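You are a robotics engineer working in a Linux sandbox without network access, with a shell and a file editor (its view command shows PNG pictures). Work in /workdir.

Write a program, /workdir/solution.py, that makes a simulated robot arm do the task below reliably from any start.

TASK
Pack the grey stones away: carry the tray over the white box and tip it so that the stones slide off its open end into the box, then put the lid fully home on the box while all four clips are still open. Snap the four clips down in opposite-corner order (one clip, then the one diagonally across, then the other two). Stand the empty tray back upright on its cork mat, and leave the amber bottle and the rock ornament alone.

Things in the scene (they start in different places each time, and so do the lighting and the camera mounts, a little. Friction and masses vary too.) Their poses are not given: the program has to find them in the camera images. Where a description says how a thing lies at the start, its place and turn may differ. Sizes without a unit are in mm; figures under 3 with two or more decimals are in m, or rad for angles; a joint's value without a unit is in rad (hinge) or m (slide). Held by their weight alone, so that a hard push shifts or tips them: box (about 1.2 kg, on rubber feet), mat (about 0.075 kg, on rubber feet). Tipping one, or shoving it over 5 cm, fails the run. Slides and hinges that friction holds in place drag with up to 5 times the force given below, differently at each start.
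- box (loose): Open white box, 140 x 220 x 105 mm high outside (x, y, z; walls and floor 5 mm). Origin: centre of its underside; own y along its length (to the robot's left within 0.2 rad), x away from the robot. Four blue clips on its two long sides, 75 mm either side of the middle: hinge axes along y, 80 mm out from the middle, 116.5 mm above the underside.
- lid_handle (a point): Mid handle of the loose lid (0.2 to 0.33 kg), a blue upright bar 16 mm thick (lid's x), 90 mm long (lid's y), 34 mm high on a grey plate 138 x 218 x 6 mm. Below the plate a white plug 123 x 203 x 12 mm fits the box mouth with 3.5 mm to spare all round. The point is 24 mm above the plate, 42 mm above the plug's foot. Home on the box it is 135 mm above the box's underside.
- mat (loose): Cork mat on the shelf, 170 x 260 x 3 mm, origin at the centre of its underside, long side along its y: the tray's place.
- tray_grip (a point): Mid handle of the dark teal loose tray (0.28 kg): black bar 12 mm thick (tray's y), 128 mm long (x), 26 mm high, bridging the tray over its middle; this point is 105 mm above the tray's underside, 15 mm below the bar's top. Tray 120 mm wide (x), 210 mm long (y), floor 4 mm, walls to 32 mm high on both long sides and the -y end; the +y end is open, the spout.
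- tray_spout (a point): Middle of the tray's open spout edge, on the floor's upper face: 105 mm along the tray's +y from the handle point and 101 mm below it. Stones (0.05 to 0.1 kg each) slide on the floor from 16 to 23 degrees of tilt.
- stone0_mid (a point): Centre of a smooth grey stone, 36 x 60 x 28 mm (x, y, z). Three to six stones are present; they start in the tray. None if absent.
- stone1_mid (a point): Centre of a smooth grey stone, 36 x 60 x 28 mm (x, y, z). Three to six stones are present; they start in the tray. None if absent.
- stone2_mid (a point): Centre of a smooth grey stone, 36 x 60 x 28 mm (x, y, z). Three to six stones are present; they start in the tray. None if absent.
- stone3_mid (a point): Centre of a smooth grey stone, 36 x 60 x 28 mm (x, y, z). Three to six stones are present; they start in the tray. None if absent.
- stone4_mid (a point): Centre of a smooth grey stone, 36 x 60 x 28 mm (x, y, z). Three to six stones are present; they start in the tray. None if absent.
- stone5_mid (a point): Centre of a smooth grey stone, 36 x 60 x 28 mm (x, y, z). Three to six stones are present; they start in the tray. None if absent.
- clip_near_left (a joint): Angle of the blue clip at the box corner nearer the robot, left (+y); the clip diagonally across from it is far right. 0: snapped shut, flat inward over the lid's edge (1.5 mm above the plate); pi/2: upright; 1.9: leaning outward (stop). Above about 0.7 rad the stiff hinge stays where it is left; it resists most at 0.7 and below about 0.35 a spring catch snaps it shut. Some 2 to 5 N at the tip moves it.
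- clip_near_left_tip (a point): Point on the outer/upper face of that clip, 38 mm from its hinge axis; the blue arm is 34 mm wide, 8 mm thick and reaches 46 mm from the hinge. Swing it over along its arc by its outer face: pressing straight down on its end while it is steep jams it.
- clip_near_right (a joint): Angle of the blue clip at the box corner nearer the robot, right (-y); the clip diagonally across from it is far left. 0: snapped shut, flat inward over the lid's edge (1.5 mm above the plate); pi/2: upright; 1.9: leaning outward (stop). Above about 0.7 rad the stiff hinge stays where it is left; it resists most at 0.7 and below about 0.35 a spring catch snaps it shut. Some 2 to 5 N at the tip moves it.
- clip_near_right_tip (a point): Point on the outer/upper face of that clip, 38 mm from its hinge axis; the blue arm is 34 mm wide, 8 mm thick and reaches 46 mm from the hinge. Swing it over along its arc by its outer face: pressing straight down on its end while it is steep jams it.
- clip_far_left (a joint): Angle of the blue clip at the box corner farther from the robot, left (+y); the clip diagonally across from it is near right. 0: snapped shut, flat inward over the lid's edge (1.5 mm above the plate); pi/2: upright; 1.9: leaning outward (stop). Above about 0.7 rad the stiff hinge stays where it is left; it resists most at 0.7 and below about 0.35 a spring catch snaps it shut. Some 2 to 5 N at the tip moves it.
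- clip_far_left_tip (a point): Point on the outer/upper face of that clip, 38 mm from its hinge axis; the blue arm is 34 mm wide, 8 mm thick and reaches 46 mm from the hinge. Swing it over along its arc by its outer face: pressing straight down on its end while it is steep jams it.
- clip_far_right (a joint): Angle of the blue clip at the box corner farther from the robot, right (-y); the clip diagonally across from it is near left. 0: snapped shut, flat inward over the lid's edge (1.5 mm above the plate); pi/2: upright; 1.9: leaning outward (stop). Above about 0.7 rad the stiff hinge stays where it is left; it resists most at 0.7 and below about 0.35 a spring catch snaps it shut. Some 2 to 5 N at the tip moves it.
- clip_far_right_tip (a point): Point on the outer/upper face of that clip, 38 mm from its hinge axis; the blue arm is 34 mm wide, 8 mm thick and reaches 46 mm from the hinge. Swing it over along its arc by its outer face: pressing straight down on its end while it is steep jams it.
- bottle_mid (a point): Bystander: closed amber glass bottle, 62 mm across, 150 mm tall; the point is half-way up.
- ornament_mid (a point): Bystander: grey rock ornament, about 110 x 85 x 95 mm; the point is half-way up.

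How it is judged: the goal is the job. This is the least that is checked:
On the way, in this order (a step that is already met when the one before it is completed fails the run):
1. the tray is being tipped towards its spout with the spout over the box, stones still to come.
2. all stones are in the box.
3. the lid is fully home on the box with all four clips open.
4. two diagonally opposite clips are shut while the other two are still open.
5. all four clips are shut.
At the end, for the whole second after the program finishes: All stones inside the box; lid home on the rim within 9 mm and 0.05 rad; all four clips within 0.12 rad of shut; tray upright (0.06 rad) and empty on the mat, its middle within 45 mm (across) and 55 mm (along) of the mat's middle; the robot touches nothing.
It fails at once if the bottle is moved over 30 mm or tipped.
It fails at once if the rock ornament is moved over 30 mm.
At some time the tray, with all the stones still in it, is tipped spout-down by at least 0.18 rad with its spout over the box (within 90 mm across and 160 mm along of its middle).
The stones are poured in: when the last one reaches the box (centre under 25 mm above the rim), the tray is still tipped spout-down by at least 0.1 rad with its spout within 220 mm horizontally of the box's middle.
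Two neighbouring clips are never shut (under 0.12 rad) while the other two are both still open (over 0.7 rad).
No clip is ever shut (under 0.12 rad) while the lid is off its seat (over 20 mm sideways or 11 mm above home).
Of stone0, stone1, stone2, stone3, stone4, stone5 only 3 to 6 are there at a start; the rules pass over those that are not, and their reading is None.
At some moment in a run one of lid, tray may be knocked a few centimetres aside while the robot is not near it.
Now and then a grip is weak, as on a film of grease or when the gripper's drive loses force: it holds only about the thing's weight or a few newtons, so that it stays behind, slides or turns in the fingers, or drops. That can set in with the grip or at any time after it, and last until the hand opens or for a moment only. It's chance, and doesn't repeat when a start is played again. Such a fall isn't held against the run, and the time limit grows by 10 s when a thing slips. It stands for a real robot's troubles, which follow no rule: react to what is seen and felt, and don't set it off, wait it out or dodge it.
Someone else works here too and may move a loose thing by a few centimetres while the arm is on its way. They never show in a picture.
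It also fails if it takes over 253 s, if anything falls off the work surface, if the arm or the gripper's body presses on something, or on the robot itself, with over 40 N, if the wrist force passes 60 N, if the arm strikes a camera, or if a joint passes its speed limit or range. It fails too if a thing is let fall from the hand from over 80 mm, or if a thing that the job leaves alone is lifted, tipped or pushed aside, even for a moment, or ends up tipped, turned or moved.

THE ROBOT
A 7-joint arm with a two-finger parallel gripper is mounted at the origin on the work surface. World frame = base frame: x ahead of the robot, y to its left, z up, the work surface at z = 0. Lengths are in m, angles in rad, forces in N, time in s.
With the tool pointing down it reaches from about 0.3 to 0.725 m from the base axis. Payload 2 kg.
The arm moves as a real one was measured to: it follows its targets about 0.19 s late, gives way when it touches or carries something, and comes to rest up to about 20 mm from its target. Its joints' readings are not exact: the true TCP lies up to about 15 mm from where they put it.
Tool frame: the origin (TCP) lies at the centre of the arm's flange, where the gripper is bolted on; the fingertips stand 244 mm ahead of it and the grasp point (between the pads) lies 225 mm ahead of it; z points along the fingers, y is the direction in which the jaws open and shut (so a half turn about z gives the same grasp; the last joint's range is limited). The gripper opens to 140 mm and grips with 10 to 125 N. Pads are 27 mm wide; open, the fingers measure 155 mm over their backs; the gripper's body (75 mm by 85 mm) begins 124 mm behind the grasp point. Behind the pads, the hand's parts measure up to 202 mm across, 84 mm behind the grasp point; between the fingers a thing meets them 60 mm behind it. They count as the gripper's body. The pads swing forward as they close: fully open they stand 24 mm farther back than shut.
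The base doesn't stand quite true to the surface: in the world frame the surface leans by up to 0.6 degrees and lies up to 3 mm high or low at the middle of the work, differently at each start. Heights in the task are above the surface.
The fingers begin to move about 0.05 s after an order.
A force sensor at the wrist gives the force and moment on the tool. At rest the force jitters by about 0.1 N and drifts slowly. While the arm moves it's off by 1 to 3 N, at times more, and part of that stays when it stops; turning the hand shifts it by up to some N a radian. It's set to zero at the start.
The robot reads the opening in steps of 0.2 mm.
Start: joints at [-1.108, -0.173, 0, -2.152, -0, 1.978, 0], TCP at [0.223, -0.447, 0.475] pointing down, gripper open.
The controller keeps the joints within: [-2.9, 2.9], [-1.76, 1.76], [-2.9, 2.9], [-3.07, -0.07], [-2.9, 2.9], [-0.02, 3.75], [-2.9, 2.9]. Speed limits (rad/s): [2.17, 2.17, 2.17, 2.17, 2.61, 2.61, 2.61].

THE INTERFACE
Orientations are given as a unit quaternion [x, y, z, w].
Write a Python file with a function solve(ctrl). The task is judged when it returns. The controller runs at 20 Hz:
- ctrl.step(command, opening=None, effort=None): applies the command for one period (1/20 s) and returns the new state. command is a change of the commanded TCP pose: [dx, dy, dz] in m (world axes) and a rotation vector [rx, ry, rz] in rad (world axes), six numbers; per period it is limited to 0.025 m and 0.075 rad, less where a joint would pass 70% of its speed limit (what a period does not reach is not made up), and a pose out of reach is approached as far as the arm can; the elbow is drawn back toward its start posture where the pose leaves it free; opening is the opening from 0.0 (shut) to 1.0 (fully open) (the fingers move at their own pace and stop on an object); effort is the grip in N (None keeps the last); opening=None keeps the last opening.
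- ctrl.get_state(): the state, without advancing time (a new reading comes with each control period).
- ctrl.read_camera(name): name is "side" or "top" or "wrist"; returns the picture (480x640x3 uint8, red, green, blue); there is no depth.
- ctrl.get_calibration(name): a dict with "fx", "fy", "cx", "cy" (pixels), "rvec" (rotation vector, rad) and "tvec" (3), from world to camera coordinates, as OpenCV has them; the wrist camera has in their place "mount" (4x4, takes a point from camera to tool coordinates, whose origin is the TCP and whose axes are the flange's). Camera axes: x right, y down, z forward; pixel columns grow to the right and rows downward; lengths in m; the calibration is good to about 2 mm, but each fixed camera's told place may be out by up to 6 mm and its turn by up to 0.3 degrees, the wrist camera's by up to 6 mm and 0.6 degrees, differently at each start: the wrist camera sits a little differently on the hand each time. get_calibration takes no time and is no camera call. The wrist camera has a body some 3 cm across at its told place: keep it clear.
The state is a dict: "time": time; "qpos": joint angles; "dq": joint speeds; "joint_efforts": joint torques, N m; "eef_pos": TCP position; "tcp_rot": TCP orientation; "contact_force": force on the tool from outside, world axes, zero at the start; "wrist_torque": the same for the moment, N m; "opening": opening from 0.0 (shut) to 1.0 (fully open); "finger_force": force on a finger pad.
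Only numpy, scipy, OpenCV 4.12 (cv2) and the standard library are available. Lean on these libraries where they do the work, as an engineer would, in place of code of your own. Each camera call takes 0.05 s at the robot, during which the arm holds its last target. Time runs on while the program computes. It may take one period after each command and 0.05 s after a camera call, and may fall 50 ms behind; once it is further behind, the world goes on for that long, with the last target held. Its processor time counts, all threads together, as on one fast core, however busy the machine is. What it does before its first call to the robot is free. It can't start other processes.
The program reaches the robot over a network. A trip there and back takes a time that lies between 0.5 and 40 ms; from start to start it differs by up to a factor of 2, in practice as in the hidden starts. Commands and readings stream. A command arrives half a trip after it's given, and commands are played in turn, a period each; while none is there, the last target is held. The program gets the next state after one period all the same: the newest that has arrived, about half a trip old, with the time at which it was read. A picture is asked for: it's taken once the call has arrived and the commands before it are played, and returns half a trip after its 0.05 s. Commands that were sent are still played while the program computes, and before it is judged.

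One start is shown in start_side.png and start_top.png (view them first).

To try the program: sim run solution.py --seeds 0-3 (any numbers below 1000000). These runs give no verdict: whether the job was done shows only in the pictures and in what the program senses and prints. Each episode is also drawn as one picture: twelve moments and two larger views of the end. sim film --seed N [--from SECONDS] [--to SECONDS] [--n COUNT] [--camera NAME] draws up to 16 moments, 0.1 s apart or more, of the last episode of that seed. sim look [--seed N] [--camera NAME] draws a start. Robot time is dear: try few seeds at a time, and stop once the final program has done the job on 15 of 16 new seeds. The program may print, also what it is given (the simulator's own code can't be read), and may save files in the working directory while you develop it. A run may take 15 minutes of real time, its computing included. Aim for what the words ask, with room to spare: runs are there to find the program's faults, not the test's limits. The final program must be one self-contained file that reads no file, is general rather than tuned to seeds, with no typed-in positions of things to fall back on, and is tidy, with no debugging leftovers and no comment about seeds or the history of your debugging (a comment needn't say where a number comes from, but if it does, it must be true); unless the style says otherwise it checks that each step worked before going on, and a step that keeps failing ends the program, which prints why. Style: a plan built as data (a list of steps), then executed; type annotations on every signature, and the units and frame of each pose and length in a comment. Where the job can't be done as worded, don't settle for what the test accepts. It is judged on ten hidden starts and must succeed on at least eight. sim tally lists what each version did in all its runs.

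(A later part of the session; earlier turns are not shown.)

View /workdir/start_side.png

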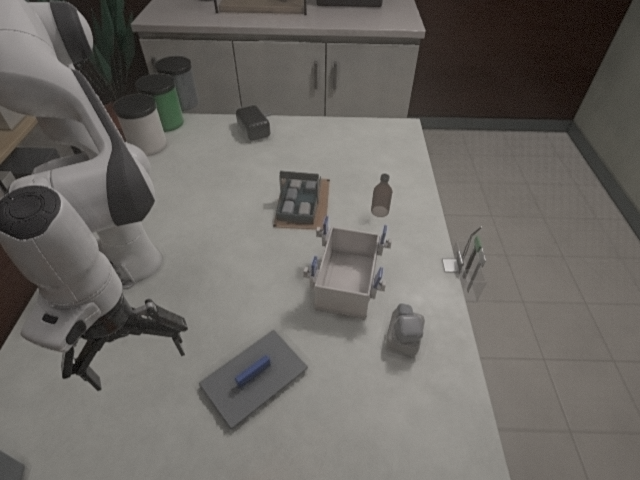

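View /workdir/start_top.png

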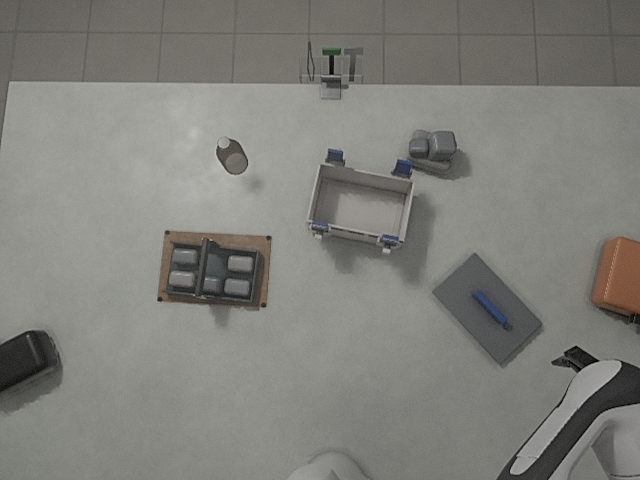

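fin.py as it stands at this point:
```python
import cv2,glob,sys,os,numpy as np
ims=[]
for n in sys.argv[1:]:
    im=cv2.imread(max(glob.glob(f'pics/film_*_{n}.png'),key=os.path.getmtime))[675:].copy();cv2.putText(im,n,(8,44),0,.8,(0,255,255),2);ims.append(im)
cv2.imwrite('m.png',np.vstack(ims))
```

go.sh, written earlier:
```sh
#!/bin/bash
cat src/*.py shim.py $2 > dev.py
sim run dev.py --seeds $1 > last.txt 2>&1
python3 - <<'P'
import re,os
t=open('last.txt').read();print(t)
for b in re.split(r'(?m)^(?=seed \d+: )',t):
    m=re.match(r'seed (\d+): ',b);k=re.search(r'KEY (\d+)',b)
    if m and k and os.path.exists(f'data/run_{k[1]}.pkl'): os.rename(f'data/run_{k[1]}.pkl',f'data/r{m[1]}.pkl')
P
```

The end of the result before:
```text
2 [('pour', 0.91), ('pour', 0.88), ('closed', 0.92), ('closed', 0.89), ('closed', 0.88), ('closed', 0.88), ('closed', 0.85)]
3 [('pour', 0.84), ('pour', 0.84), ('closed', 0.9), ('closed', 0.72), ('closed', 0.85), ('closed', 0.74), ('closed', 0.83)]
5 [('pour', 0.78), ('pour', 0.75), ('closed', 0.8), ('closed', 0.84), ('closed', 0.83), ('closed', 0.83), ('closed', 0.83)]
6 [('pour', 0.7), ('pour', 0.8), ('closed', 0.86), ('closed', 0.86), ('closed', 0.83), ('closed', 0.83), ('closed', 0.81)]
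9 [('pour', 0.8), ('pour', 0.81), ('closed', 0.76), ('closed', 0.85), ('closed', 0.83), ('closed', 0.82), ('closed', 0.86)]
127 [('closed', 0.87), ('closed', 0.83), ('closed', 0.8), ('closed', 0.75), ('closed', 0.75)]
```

```bash
cd /workdir && echo 'PLAN[:]=PLAN[:3]+PLAN[5:8]' > l.py; ./go.sh 136-137 l.py | grep -v "done: [fcm]"; cat src/*.py > solution.py; awk 'length>100{print FILENAME": "FNR}' solution.py; md5sum solution.py; sim run solution.py --seeds 140-143 | grep -v "done: "; python3 fin.py 140 141 142 143
```

View /workdir/m.png

```text
seed 136: ran (41.83 s, 4.97 s of it while the program computed)
  peaks (forces smoothed over 0.04 s; joint_speed as a share of its limit): {'wrist_N': 5.43, 'joint_speed': 0.23}; upsets: ['box was moved 29 mm at 9.0 s']
  printed:
     38.2 s  done: put the lid on
     39.6 s  done: see that the lid is home
     39.6 s  all steps are done
    KEY 217470
seed 137: ran (38.25 s, 5.27 s of it while the program computed)
  peaks (forces smoothed over 0.04 s; joint_speed as a share of its limit): {'wrist_N': 6.39, 'joint_speed': 0.5}; upsets: ['box was moved 26 mm at 6.6 s']
  printed:
     34.7 s  done: put the lid on
     36.1 s  done: see that the lid is home
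     36.1 s  all steps are done
    KEY 421284
seed 136 drawn, picture: /workdir/pics/film_106_136.png
seed 137 drawn, picture: /workdir/pics/film_106_137.png
2 run

0a907b1c6c4ffc196be87afa7acfb03b  solution.py
seed 140: ran (138.17 s, 9.97 s of it while the program computed)
  peaks (forces smoothed over 0.04 s; joint_speed as a share of its limit): {'wrist_N': 16.52, 'joint_speed': 0.5}; upsets: ['box was moved 17 mm at 8.1 s', 'tray knocked at 42.5 s']
  printed:
    136.6 s  all steps are done
seed 141: ran (134.0 s, 9.05 s of it while the program computed)
  peaks (forces smoothed over 0.04 s; joint_speed as a share of its limit): {'wrist_N': 15.87, 'joint_speed': 0.53}; upsets: ['box was moved 33 mm at 7.5 s', 'tray knocked at 53.8 s']
  printed:
    132.5 s  all steps are done
seed 142: ran (117.82 s, 9.14 s of it while the program computed)
  peaks (forces smoothed over 0.04 s; joint_speed as a share of its limit): {'wrist_N': 15.52, 'joint_speed': 0.52}; upsets: ['lid knocked at 114.8 s']
  printed:
    116.3 s  all steps are done
seed 143: ran (112.53 s, 8.49 s of it while the program computed)
  peaks (forces smoothed over 0.04 s; joint_speed as a share of its limit): {'wrist_N': 16.98, 'joint_speed': 0.53}; upsets: ['lid knocked at 27.6 s']
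  printed:
    110.8 s  all steps are done
seed 140 drawn, picture: /workdir/pics/film_110_140.png
seed 141 drawn, picture: /workdir/pics/film_110_141.png
seed 142 drawn, picture: /workdir/pics/film_110_142.png
seed 143 drawn, picture: /workdir/pics/film_110_143.png
4 run
```

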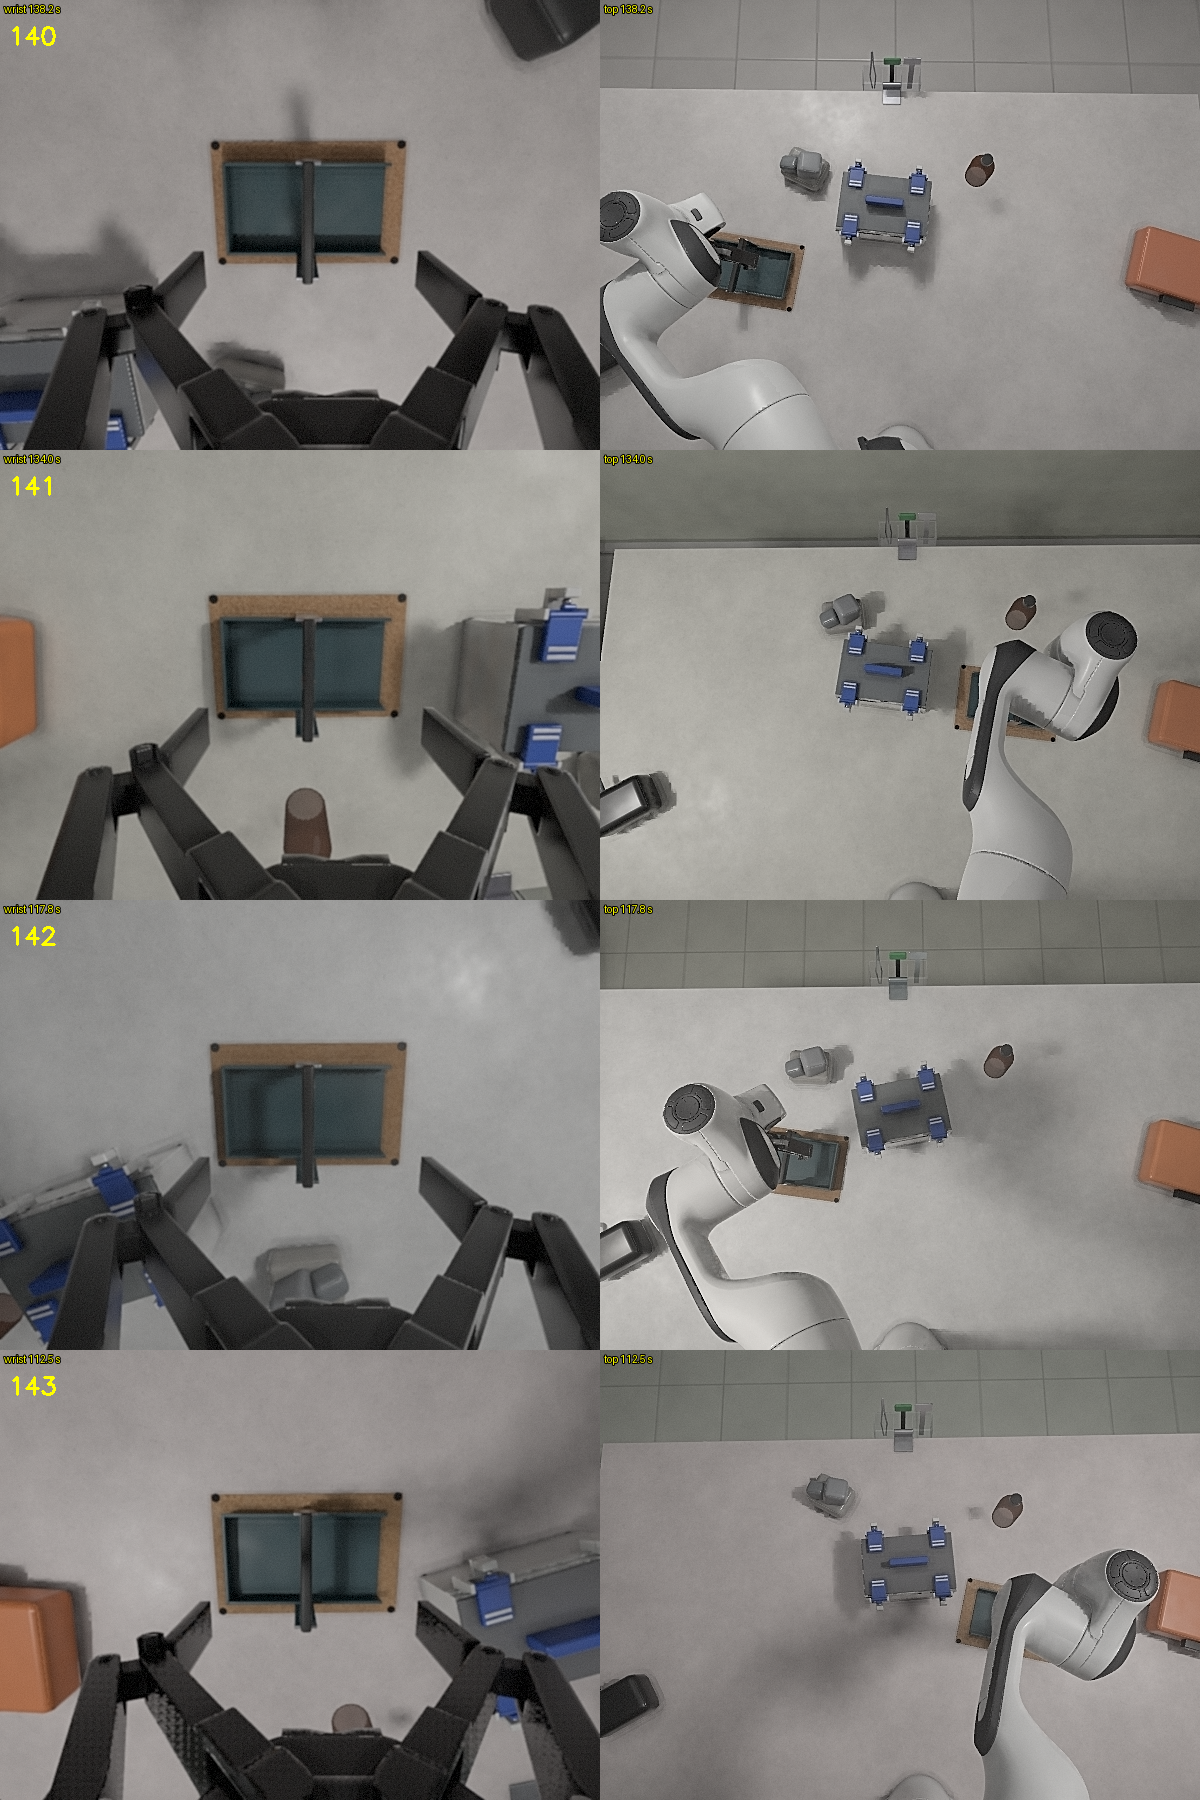

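```bash
cd /workdir && sim run solution.py --seeds 144-147 | grep -v "done: "; python3 fin.py 144 145 146 147
```

View /workdir/m.png

```text
seed 144: ran (119.99 s, 8.43 s of it while the program computed)
  peaks (forces smoothed over 0.04 s; joint_speed as a share of its limit): {'wrist_N': 12.74, 'joint_speed': 0.54}; upsets: ['box was moved 30 mm at 6.9 s']
  printed:
    118.5 s  all steps are done
seed 145: ran (133.12 s, 10.28 s of it while the program computed)
  peaks (forces smoothed over 0.04 s; joint_speed as a share of its limit): {'wrist_N': 18.16, 'joint_speed': 0.53}; upsets: ['tray knocked at 39.6 s']
  printed:
    131.6 s  all steps are done
seed 146: ran (119.96 s, 9.47 s of it while the program computed)
  peaks (forces smoothed over 0.04 s; joint_speed as a share of its limit): {'wrist_N': 17.15, 'joint_speed': 0.54}
  printed:
    118.5 s  all steps are done
seed 147: ran (119.64 s, 10.08 s of it while the program computed)
  peaks (forces smoothed over 0.04 s; joint_speed as a share of its limit): {'wrist_N': 18.14, 'joint_speed': 0.54}; upsets: ['box was moved 27 mm at 7.8 s', 'lid knocked at 116.2 s']
  printed:
    118.2 s  all steps are done
seed 144 drawn, picture: /workdir/pics/film_114_144.png
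seed 145 drawn, picture: /workdir/pics/film_114_145.png
seed 146 drawn, picture: /workdir/pics/film_114_146.png
seed 147 drawn, picture: /workdir/pics/film_114_147.png
4 run
```

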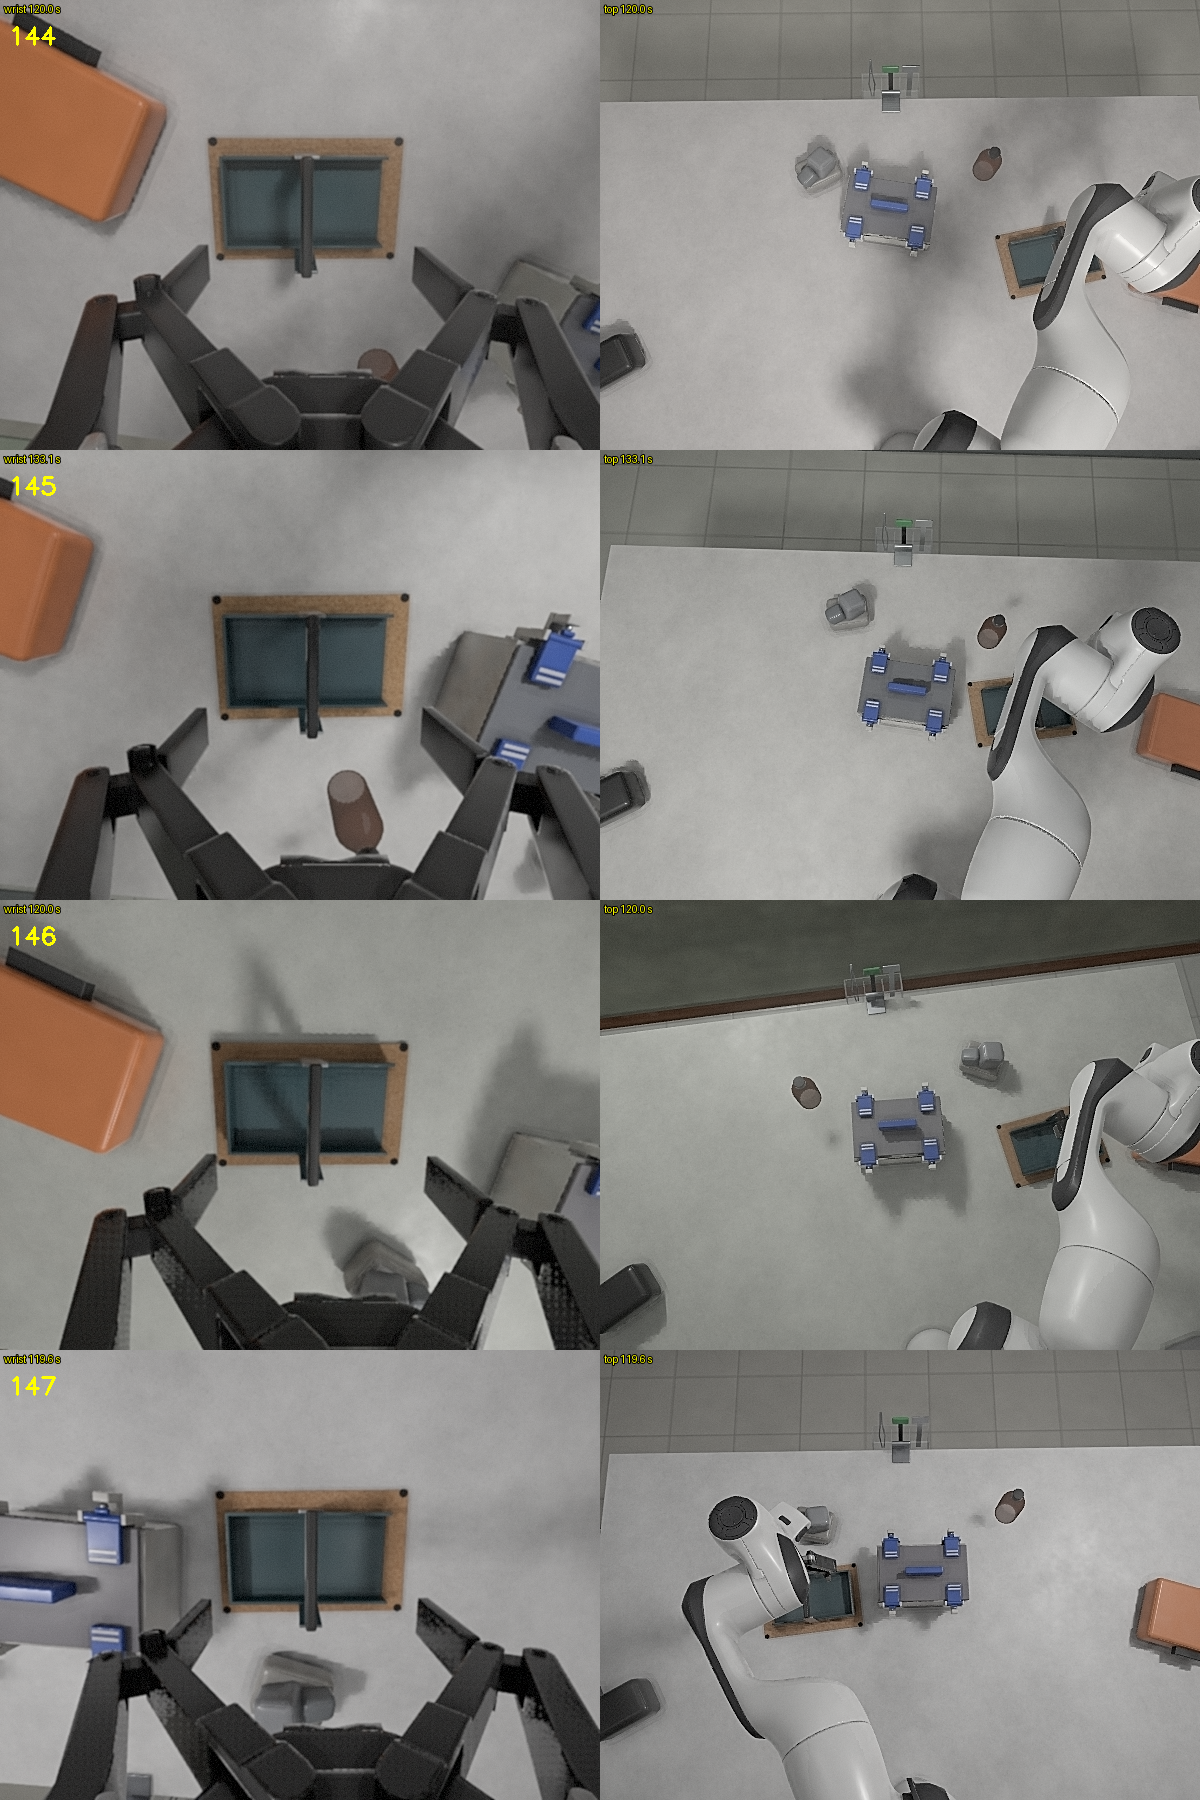

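```bash
cd /workdir && sim run solution.py --seeds 148-151 | grep -v "done: "; python3 fin.py 148 149 150 151
```

View /workdir/m.png

```text
seed 148: ran (132.89 s, 10.88 s of it while the program computed)
  peaks (forces smoothed over 0.04 s; joint_speed as a share of its limit): {'wrist_N': 15.32, 'joint_speed': 0.52}; upsets: ['tray knocked at 13.7 s']
  printed:
     57.0 s  failed to put the lid on: the grip on the lid has given way (30 N, pads 15 mm apart)
    131.3 s  all steps are done
seed 149: ran (121.54 s, 8.54 s of it while the program computed)
  peaks (forces smoothed over 0.04 s; joint_speed as a share of its limit): {'wrist_N': 14.46, 'joint_speed': 0.55}; upsets: ['lid knocked at 44.6 s', 'box was moved 23 mm at 58.7 s']
  printed:
     60.1 s  the box is no longer under the lid
    119.8 s  all steps are done
seed 150: ran (117.29 s, 11.02 s of it while the program computed)
  peaks (forces smoothed over 0.04 s; joint_speed as a share of its limit): {'wrist_N': 15.92, 'joint_speed': 0.54}
  printed:
    115.8 s  all steps are done
seed 151: ran (125.85 s, 12.88 s of it while the program computed)
  peaks (forces smoothed over 0.04 s; joint_speed as a share of its limit): {'wrist_N': 15.58, 'joint_speed': 0.51}; upsets: ['lid knocked at 24.1 s']
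  printed:
    124.2 s  all steps are done
seed 148 drawn, picture: /workdir/pics/film_118_148.png
seed 149 drawn, picture: /workdir/pics/film_118_149.png
seed 150 drawn, picture: /workdir/pics/film_118_150.png
seed 151 drawn, picture: /workdir/pics/film_118_151.png
4 run
```

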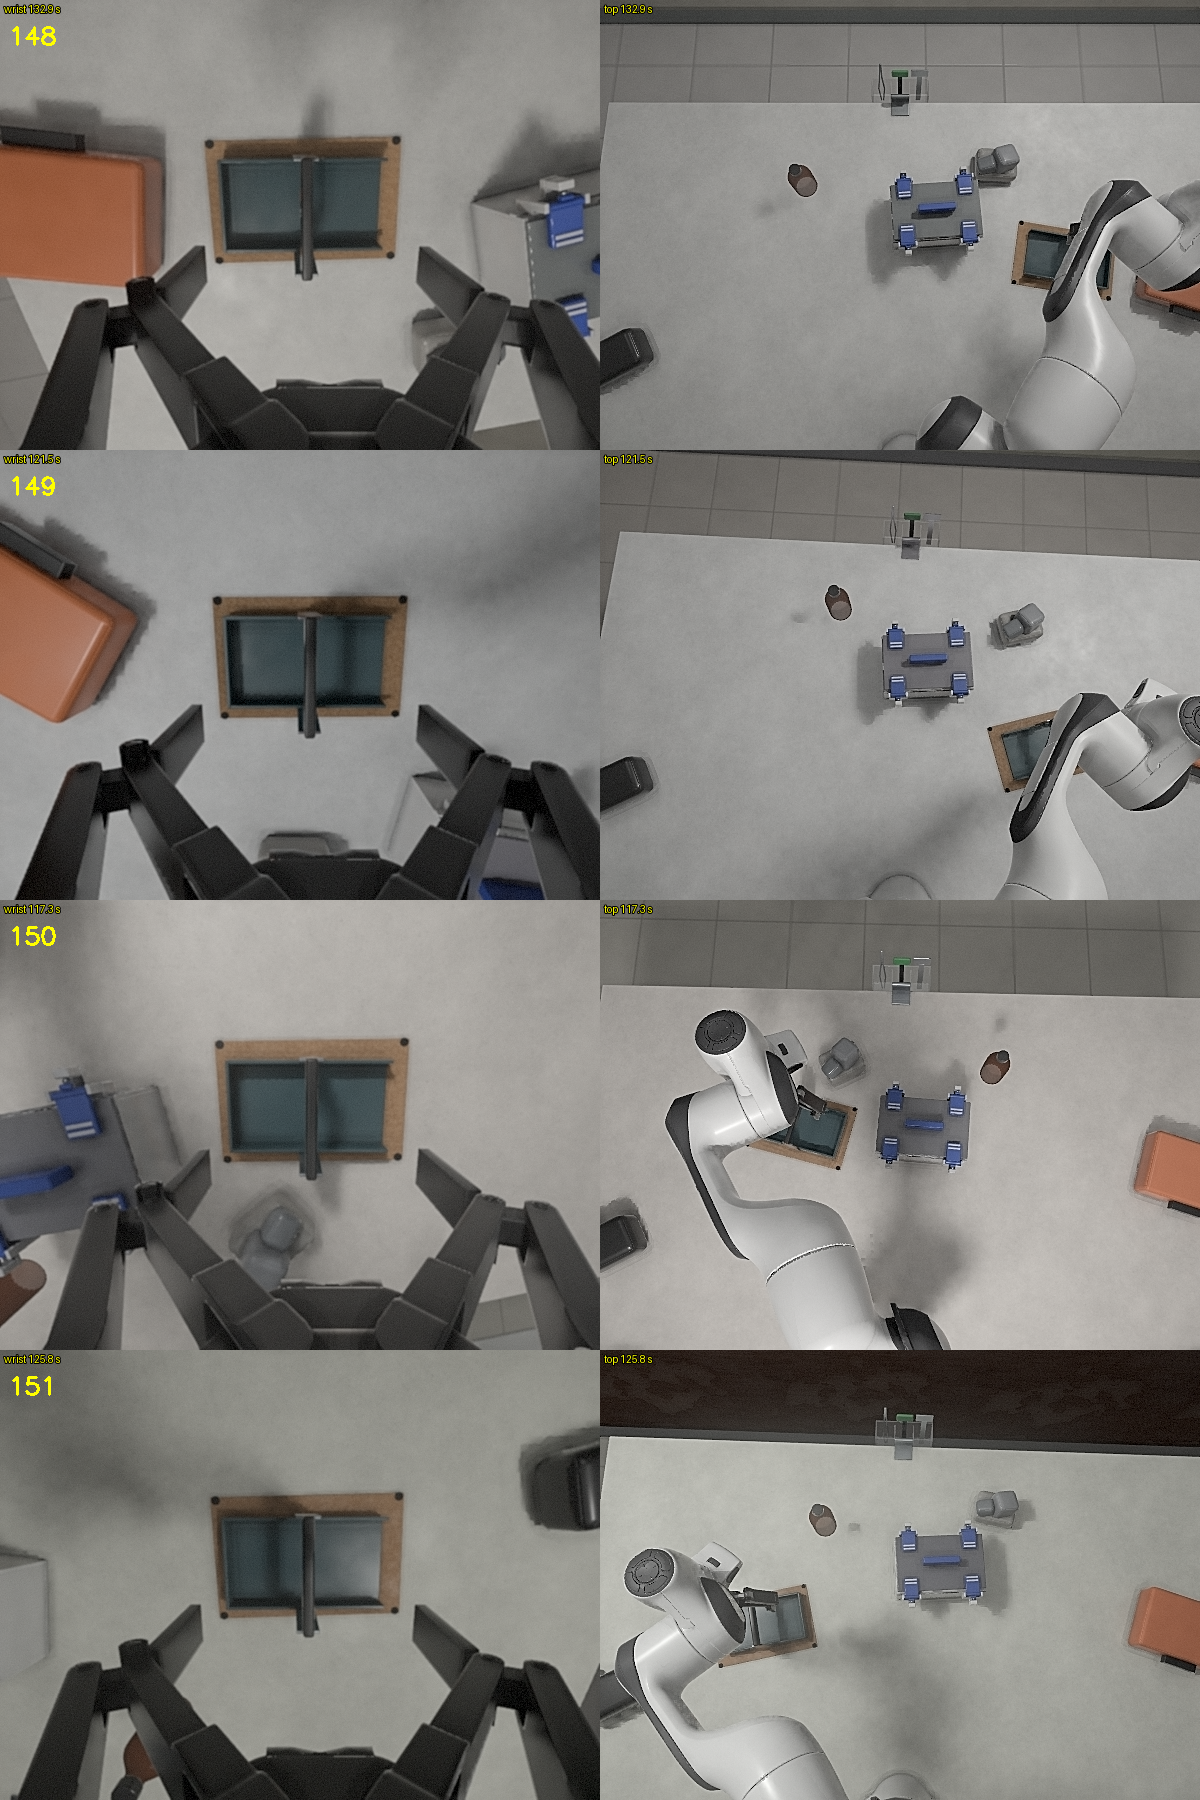

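```bash
cd /workdir && sim run solution.py --seeds 152-155 | grep -v "done: "; python3 fin.py 152 153 154 155
```

View /workdir/m.png

```text
seed 152: ran (115.43 s, 9.05 s of it while the program computed)
  peaks (forces smoothed over 0.04 s; joint_speed as a share of its limit): {'wrist_N': 15.0, 'joint_speed': 0.54}; upsets: ['box was moved 19 mm at 6.8 s']
  printed:
    113.9 s  all steps are done
seed 153: ran (145.47 s, 8.68 s of it while the program computed)
  peaks (forces smoothed over 0.04 s; joint_speed as a share of its limit): {'wrist_N': 13.68, 'joint_speed': 0.52}; upsets: ['box was moved 26 mm at 6.5 s', 'tray knocked at 38.9 s']
  printed:
     71.3 s  failed to put the lid on: the grip on the lid has given way (34 N, pads 15 mm apart)
    144.0 s  all steps are done
seed 154: ran (129.32 s, 8.55 s of it while the program computed)
  peaks (forces smoothed over 0.04 s; joint_speed as a share of its limit): {'wrist_N': 14.48, 'joint_speed': 0.53}
  printed:
     18.7 s  failed to pour the stones: the grip on the tray has given way (36 N, pads 11 mm apart)
    127.8 s  all steps are done
seed 155: ran (115.37 s, 8.42 s of it while the program computed)
  peaks (forces smoothed over 0.04 s; joint_speed as a share of its limit): {'wrist_N': 17.73, 'joint_speed': 0.54}
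  printed:
    113.9 s  all steps are done
seed 152 drawn, picture: /workdir/pics/film_122_152.png
seed 153 drawn, picture: /workdir/pics/film_122_153.png
seed 154 drawn, picture: /workdir/pics/film_122_154.png
seed 155 drawn, picture: /workdir/pics/film_122_155.png
4 run
```

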